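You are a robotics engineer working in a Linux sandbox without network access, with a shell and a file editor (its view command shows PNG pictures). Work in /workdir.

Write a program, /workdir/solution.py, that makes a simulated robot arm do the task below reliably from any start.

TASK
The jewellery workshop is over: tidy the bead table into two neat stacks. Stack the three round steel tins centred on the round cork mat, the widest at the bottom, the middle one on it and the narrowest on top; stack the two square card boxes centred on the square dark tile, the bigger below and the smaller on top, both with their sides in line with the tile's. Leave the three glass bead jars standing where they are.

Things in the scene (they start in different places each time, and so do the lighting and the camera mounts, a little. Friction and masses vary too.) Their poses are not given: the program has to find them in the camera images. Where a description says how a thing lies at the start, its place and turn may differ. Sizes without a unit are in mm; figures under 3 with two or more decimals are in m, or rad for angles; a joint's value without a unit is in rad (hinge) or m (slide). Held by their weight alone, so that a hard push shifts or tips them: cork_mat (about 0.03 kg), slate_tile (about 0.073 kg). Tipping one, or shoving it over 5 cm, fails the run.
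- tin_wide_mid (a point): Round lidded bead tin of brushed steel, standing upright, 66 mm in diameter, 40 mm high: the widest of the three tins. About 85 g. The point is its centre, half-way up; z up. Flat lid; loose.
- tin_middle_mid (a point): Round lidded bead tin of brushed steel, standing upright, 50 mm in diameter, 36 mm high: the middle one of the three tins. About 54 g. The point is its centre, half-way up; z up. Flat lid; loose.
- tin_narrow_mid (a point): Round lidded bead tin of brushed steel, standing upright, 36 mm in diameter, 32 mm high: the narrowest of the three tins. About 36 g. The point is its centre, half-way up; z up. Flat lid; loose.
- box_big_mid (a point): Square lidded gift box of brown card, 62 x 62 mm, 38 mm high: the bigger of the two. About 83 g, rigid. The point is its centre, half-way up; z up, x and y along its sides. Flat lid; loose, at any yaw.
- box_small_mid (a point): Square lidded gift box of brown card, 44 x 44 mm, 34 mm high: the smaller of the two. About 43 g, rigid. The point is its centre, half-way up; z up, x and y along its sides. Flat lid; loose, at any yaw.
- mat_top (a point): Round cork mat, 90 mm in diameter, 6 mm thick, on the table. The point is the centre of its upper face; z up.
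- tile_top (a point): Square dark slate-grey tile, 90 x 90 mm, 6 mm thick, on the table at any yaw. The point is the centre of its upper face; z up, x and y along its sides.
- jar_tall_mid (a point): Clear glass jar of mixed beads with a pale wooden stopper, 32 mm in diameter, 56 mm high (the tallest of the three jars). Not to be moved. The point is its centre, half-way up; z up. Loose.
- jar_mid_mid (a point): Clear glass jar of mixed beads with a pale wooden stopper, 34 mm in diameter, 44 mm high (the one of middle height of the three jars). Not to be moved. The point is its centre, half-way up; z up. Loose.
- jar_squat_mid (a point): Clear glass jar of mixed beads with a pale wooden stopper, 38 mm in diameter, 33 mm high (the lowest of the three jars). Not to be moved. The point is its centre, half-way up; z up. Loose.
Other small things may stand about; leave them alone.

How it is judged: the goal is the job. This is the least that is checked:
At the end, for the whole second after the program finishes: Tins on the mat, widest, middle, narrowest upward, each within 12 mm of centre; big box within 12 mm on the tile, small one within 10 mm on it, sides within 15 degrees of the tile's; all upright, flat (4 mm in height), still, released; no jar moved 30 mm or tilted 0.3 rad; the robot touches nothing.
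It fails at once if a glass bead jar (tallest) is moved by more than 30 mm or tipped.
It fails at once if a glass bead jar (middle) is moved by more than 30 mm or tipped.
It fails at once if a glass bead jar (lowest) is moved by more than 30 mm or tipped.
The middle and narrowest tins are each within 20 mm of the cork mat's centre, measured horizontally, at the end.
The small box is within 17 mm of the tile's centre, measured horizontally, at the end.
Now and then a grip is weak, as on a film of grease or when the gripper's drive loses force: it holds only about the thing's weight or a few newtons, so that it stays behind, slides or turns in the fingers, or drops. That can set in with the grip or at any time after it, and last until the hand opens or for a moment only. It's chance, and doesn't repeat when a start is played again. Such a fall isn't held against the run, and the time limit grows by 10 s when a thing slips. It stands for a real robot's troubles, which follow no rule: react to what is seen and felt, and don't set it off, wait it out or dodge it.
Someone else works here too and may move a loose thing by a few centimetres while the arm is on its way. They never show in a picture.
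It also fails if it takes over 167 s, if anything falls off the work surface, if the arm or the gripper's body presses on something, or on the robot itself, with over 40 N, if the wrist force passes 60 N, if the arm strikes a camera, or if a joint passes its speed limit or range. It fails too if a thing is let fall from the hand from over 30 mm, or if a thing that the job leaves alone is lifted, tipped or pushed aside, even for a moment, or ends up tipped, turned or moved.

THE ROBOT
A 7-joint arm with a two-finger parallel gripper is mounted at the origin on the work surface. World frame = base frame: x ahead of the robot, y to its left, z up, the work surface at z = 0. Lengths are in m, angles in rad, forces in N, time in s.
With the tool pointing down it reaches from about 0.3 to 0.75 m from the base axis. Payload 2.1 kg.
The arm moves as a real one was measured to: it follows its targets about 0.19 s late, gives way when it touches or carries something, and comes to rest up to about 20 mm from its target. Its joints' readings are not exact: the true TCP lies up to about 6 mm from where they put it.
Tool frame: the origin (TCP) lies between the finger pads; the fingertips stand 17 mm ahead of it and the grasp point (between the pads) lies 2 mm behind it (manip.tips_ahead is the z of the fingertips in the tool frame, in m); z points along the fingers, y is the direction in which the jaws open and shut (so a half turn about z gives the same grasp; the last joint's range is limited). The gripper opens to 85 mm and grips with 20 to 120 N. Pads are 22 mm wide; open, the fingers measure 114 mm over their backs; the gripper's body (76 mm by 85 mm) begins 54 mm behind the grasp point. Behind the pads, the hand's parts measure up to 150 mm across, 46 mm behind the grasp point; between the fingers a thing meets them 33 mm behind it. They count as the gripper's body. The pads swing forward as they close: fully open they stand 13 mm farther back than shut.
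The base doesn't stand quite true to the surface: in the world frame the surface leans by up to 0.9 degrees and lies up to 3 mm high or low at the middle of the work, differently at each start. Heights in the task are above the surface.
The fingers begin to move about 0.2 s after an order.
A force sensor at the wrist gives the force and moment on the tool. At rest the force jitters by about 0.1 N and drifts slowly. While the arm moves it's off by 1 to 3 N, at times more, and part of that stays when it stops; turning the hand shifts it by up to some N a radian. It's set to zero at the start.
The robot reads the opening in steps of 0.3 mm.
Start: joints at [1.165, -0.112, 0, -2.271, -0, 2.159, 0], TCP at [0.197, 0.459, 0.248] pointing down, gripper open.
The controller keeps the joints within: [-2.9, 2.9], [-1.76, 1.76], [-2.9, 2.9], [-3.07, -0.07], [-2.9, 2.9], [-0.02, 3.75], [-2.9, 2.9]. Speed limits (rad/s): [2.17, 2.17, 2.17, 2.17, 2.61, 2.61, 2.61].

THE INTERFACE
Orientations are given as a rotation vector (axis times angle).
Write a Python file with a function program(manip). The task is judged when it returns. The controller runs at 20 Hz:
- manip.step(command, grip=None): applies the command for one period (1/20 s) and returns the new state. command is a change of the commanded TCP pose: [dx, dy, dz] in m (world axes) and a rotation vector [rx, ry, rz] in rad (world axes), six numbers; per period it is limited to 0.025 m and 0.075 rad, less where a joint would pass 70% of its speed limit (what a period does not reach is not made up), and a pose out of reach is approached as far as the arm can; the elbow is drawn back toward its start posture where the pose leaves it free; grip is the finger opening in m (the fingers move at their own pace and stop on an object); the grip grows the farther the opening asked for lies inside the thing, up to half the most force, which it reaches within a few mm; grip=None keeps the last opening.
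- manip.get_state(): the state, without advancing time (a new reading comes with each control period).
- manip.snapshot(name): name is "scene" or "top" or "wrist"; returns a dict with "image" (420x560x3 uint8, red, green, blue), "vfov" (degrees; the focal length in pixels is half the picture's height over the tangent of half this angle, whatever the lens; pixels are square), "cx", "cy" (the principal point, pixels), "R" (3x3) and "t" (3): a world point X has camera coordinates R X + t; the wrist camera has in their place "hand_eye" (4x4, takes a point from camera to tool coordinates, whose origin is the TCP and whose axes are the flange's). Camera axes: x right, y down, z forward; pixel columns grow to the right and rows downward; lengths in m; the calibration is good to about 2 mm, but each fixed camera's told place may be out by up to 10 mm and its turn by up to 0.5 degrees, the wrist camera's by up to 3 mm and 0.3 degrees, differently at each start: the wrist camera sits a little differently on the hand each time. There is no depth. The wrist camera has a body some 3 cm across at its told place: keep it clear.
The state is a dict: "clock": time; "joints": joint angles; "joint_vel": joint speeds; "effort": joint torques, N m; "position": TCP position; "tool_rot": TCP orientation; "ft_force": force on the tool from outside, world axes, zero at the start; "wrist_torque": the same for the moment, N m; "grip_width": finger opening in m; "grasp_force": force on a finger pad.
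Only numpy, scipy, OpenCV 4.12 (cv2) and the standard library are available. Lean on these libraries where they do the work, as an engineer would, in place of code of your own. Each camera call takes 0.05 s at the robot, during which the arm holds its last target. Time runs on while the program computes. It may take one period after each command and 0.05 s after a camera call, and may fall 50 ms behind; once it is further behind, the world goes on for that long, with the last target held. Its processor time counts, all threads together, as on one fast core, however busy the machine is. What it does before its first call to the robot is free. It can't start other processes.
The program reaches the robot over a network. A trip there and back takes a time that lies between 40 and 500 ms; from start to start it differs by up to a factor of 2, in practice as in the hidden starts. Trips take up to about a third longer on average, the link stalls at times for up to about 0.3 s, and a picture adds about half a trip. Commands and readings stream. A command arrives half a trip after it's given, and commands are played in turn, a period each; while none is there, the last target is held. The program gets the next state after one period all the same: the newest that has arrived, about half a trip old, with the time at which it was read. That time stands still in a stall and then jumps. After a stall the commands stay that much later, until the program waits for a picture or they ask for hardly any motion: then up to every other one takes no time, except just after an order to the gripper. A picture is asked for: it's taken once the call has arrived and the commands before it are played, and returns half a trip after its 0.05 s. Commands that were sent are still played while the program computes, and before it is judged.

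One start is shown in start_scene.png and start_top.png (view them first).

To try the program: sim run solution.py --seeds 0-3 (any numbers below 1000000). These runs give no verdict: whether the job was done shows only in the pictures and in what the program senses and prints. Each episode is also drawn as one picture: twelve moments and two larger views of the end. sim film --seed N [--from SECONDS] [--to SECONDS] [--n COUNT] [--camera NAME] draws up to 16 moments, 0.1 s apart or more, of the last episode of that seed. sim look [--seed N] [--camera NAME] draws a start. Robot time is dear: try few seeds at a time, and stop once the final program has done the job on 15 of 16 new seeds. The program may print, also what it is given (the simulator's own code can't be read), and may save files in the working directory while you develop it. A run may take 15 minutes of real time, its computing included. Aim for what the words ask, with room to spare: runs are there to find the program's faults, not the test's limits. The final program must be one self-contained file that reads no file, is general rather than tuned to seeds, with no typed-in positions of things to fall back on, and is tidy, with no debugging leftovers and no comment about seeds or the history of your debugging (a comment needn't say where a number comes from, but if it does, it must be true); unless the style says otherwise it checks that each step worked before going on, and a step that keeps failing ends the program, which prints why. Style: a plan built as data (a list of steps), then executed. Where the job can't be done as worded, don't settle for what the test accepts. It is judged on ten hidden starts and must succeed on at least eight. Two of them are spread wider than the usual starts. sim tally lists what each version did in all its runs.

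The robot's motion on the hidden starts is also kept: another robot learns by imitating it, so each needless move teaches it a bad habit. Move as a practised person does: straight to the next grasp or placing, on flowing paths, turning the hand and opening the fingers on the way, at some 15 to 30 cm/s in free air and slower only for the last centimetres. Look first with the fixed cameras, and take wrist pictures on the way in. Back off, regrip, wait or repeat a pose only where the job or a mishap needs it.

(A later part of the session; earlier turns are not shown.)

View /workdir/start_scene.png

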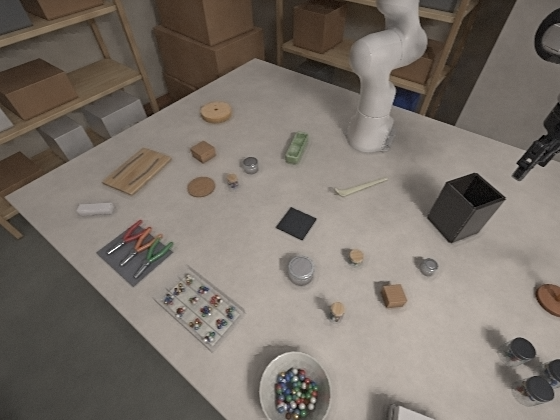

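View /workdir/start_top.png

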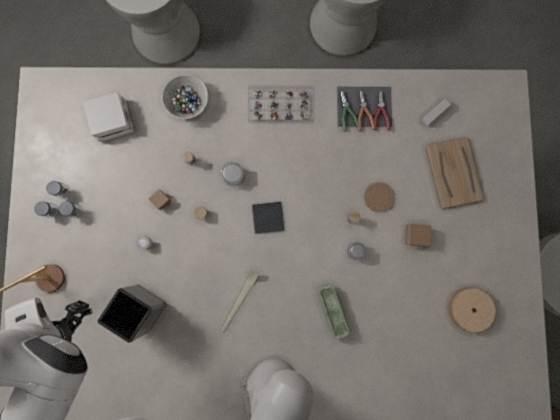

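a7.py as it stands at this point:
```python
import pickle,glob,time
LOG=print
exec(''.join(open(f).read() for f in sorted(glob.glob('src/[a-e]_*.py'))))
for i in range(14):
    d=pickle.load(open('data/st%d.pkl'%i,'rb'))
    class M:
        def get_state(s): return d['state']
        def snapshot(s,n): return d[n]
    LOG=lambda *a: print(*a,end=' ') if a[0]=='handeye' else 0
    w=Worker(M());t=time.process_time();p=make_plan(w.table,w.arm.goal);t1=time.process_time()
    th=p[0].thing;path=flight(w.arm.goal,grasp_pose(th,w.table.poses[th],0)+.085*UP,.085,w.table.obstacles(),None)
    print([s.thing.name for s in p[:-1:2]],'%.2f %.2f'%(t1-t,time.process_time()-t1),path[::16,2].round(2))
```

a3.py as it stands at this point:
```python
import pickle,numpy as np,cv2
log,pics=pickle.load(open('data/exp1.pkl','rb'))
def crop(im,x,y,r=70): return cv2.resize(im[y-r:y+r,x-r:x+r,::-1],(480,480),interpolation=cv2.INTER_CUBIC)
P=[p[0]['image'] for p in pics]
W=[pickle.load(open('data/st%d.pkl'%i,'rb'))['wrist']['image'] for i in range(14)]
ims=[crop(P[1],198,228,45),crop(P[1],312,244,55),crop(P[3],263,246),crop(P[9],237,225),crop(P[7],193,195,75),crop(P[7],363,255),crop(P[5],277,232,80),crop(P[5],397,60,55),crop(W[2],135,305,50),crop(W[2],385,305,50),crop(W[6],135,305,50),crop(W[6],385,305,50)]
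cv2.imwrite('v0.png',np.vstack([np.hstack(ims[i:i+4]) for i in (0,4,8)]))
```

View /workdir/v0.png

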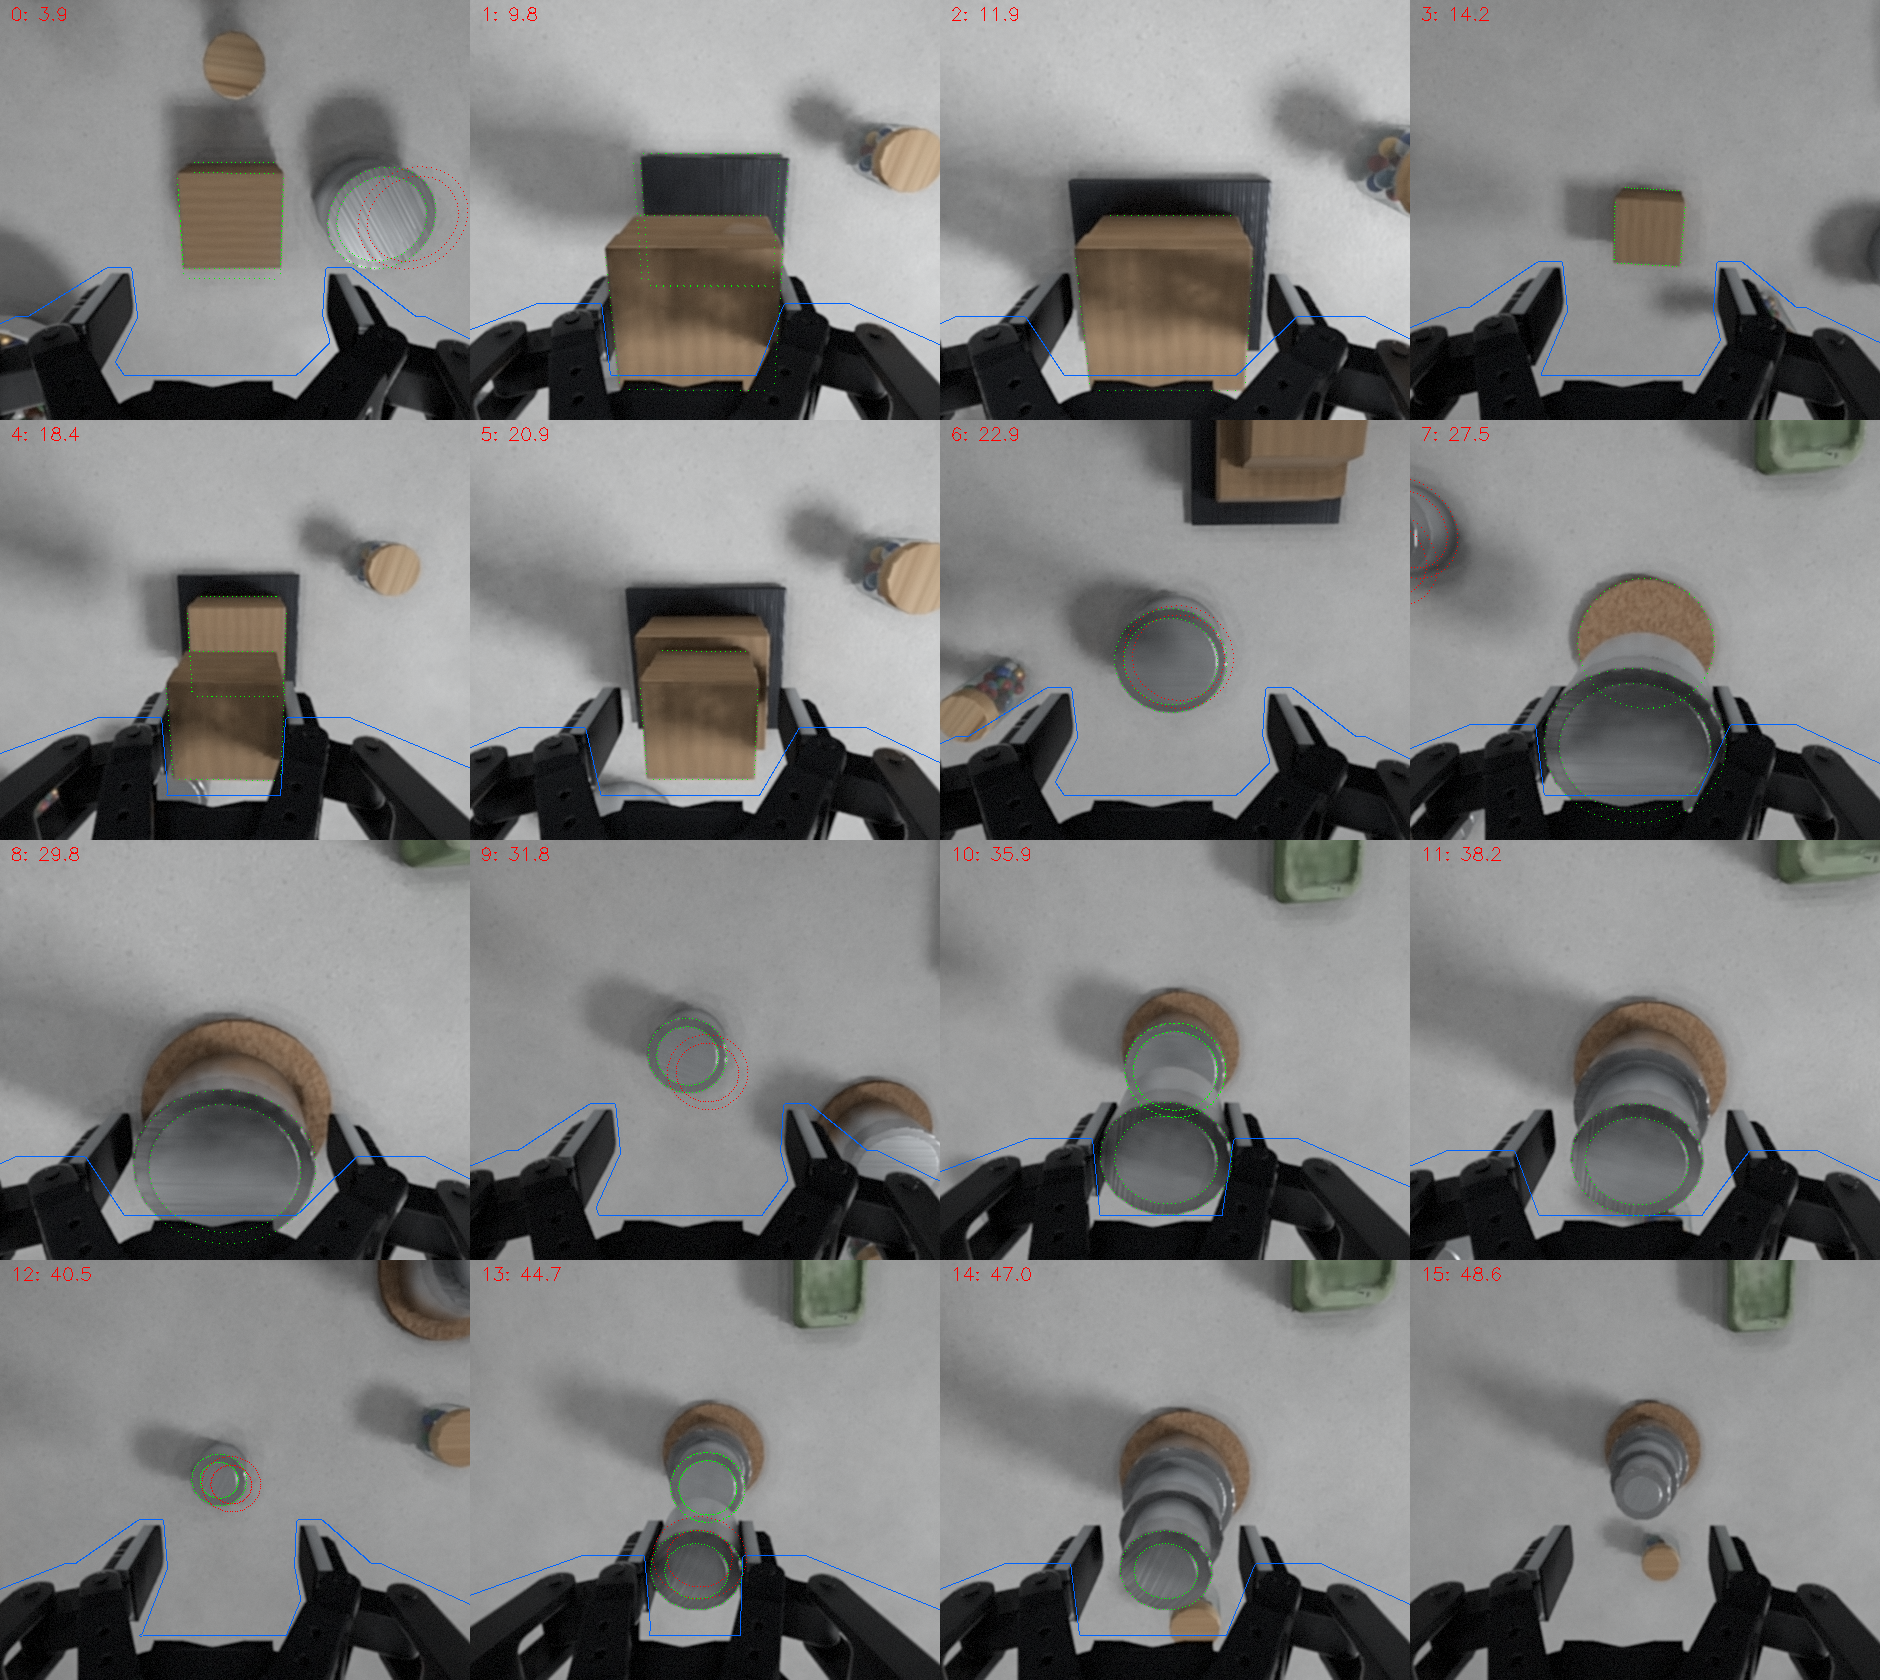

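```bash
cd /workdir; cat > a11.py <<'E'
import pickle,glob
LOG=lambda *a:0
src=''.join(open(f).read() for f in sorted(glob.glob('src/[a-e]_*.py')));exec(src)
np.set_printoptions(precision=2,suppress=True,linewidth=220)
TH={t.name:t for t in (MAT,TILE,*TINS,*BOXES,*JARS)}
# straightness of table edges
from scipy.optimize import minimize_scalar
def edgepts(g,cols,lo,hi,sign):
    d=sign*gaussian_filter1d(g,1.2,axis=0,order=1);P=[]
    for c in cols:
        r=lo+d[lo:hi,c].argmax();a,b,e=d[r-1:r+2,c];P.append((c,r+.5*(a-e)/(a-2*b+e-1e-9)))
    return np.array(P)
def k1(P,s):
    f=210/np.tan(np.radians(s['vfov'])/2);D=(P-[s['cx'],s['cy']])/f
    def res(x):
        U=D.copy()
        for i in range(8): U=D/(1+x[0]*(U**2).sum(1,keepdims=True))
        return (U@[np.cos(x[1]),np.sin(x[1])]-x[2])*f
    vx,vy,x0,y0=cv2.fitLine(D.astype('f4'),cv2.DIST_L1,0,1e-4,1e-4).ravel();r=least_squares(res,[0,np.arctan2(vx,-vy),-vy*x0+vx*y0],loss='cauchy',f_scale=.5);return r.x[0],np.median(abs(r.fun))
for i in range(8):
    d=pickle.load(open('data/st%d.pkl'%i,'rb'));g=d['top']['image'].mean(2);h=d['scene']['image'].mean(2)
    print(i,np.round([k1(edgepts(g,range(40,510,3),55,95,1),d['top']),k1(edgepts(g.T,range(90,410,3),505,558,-1)[:,::-1],d['top']),k1(edgepts(h.T,range(260,415,2),50,270,1)[:,::-1],d['scene'])],3).tolist())
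# wrist: sight-ray error of neighbours against the later centred view
for s in (0,1,2,4,5):
    rec=pickle.load(open('data/run%d.pkl'%s,'rb'));L={}
    for r in rec:
        if r[0]=='shot': shot=r[1]
        if r[0]=='fit' and r[1]['fit']>.62 and r[1]['doubt']==.004 and r[1]['pose'][2]<.02:
            d=r[1];c=d['R']@(d['pose'][:3]+[0,0,TH[d['name']].height]-d['eye']);L.setdefault(d['name'],{})[id(shot)]=np.r_[d['pose'][:3]*1e3,np.hypot(*c[:2])/c[2],c[2]]
    for k,v in L.items():
        v=list(v.values())
        if max(x[3] for x in v)>.35: print(s,k,*v)
rec=pickle.load(open('data/run5.pkl','rb'));ims=[r[1]['image'][...,::-1] for r in rec if r[0]=='shot'][3:]
cv2.imwrite('v0.png',np.hstack([cv2.resize(m[100:420,130:400],None,fx=2.3,fy=2.3,interpolation=cv2.INTER_CUBIC) for m in ims[13:16]]))
E
python3 a11.py
```

View /workdir/v0.png

```text
0 [[-0.005, 0.044], [0.003, 0.08], [3.056, 7.784]]
1 [[-0.001, 0.087], [0.004, 0.062], [0.0, 0.033]]
2 [[0.001, 0.063], [0.001, 0.091], [-0.003, 0.06]]
3 [[0.001, 0.058], [0.004, 0.095], [-0.002, 0.101]]
4 [[0.001, 0.057], [0.001, 0.087], [-0.002, 0.113]]
5 [[0.002, 0.071], [0.003, 0.084], [0.002, 0.047]]
6 [[-0.001, 0.075], [0.001, 0.072], [0.002, 0.178]]
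7 [[-0.0, 0.062], [0.006, 0.102], [-0.002, 0.144]]
0 big box [ 537.78 -368.65   -2.85    0.13    0.21] [663.   -23.45   8.39   0.38   0.12] [663.11 -24.9   10.01   0.08   0.22]
0 wide tin [ 521.26 -166.5    -1.97    0.13    0.21] [435.36  34.67   6.45   0.36   0.12] [435.38  34.28   5.62   0.08   0.22]
0 narrow tin [ 694.48 -142.2    -3.31    0.59    0.22] [ 693.91 -137.84   -2.62    0.08    0.21]
1 wide tin [ 436.17 -241.78   -3.08    0.61    0.15] [ 438.44 -241.47   -3.02    0.11    0.2 ] [663.34 -70.04   2.23   0.08   0.22]
1 middle tin [ 494.59 -326.87   -2.98    0.55    0.19] [ 494.01 -322.04   -6.36    0.11    0.21]
2 wide tin [563.45 220.56  -3.95   0.38   0.21] [565.23 216.94  -0.61   0.12   0.2 ] [ 405.75 -209.11    2.32    0.09    0.22]
4 big box [578.38 -22.97   1.2    0.61   0.17] [580.38 -22.81  -0.81   0.08   0.21] [ 454.32 -336.59   10.3     0.31    0.13] [ 454.53 -337.12   10.51    0.07    0.23]
4 narrow tin [524.07 286.94  -4.56   0.39   0.21] [524.76 289.85  -4.77   0.08   0.22]
5 narrow tin [ 673.21 -105.76  -16.44    0.61    0.26] [ 662.47 -107.76   -5.04    0.76    0.16] [ 661.99 -112.46   -9.82    0.07    0.22]
```

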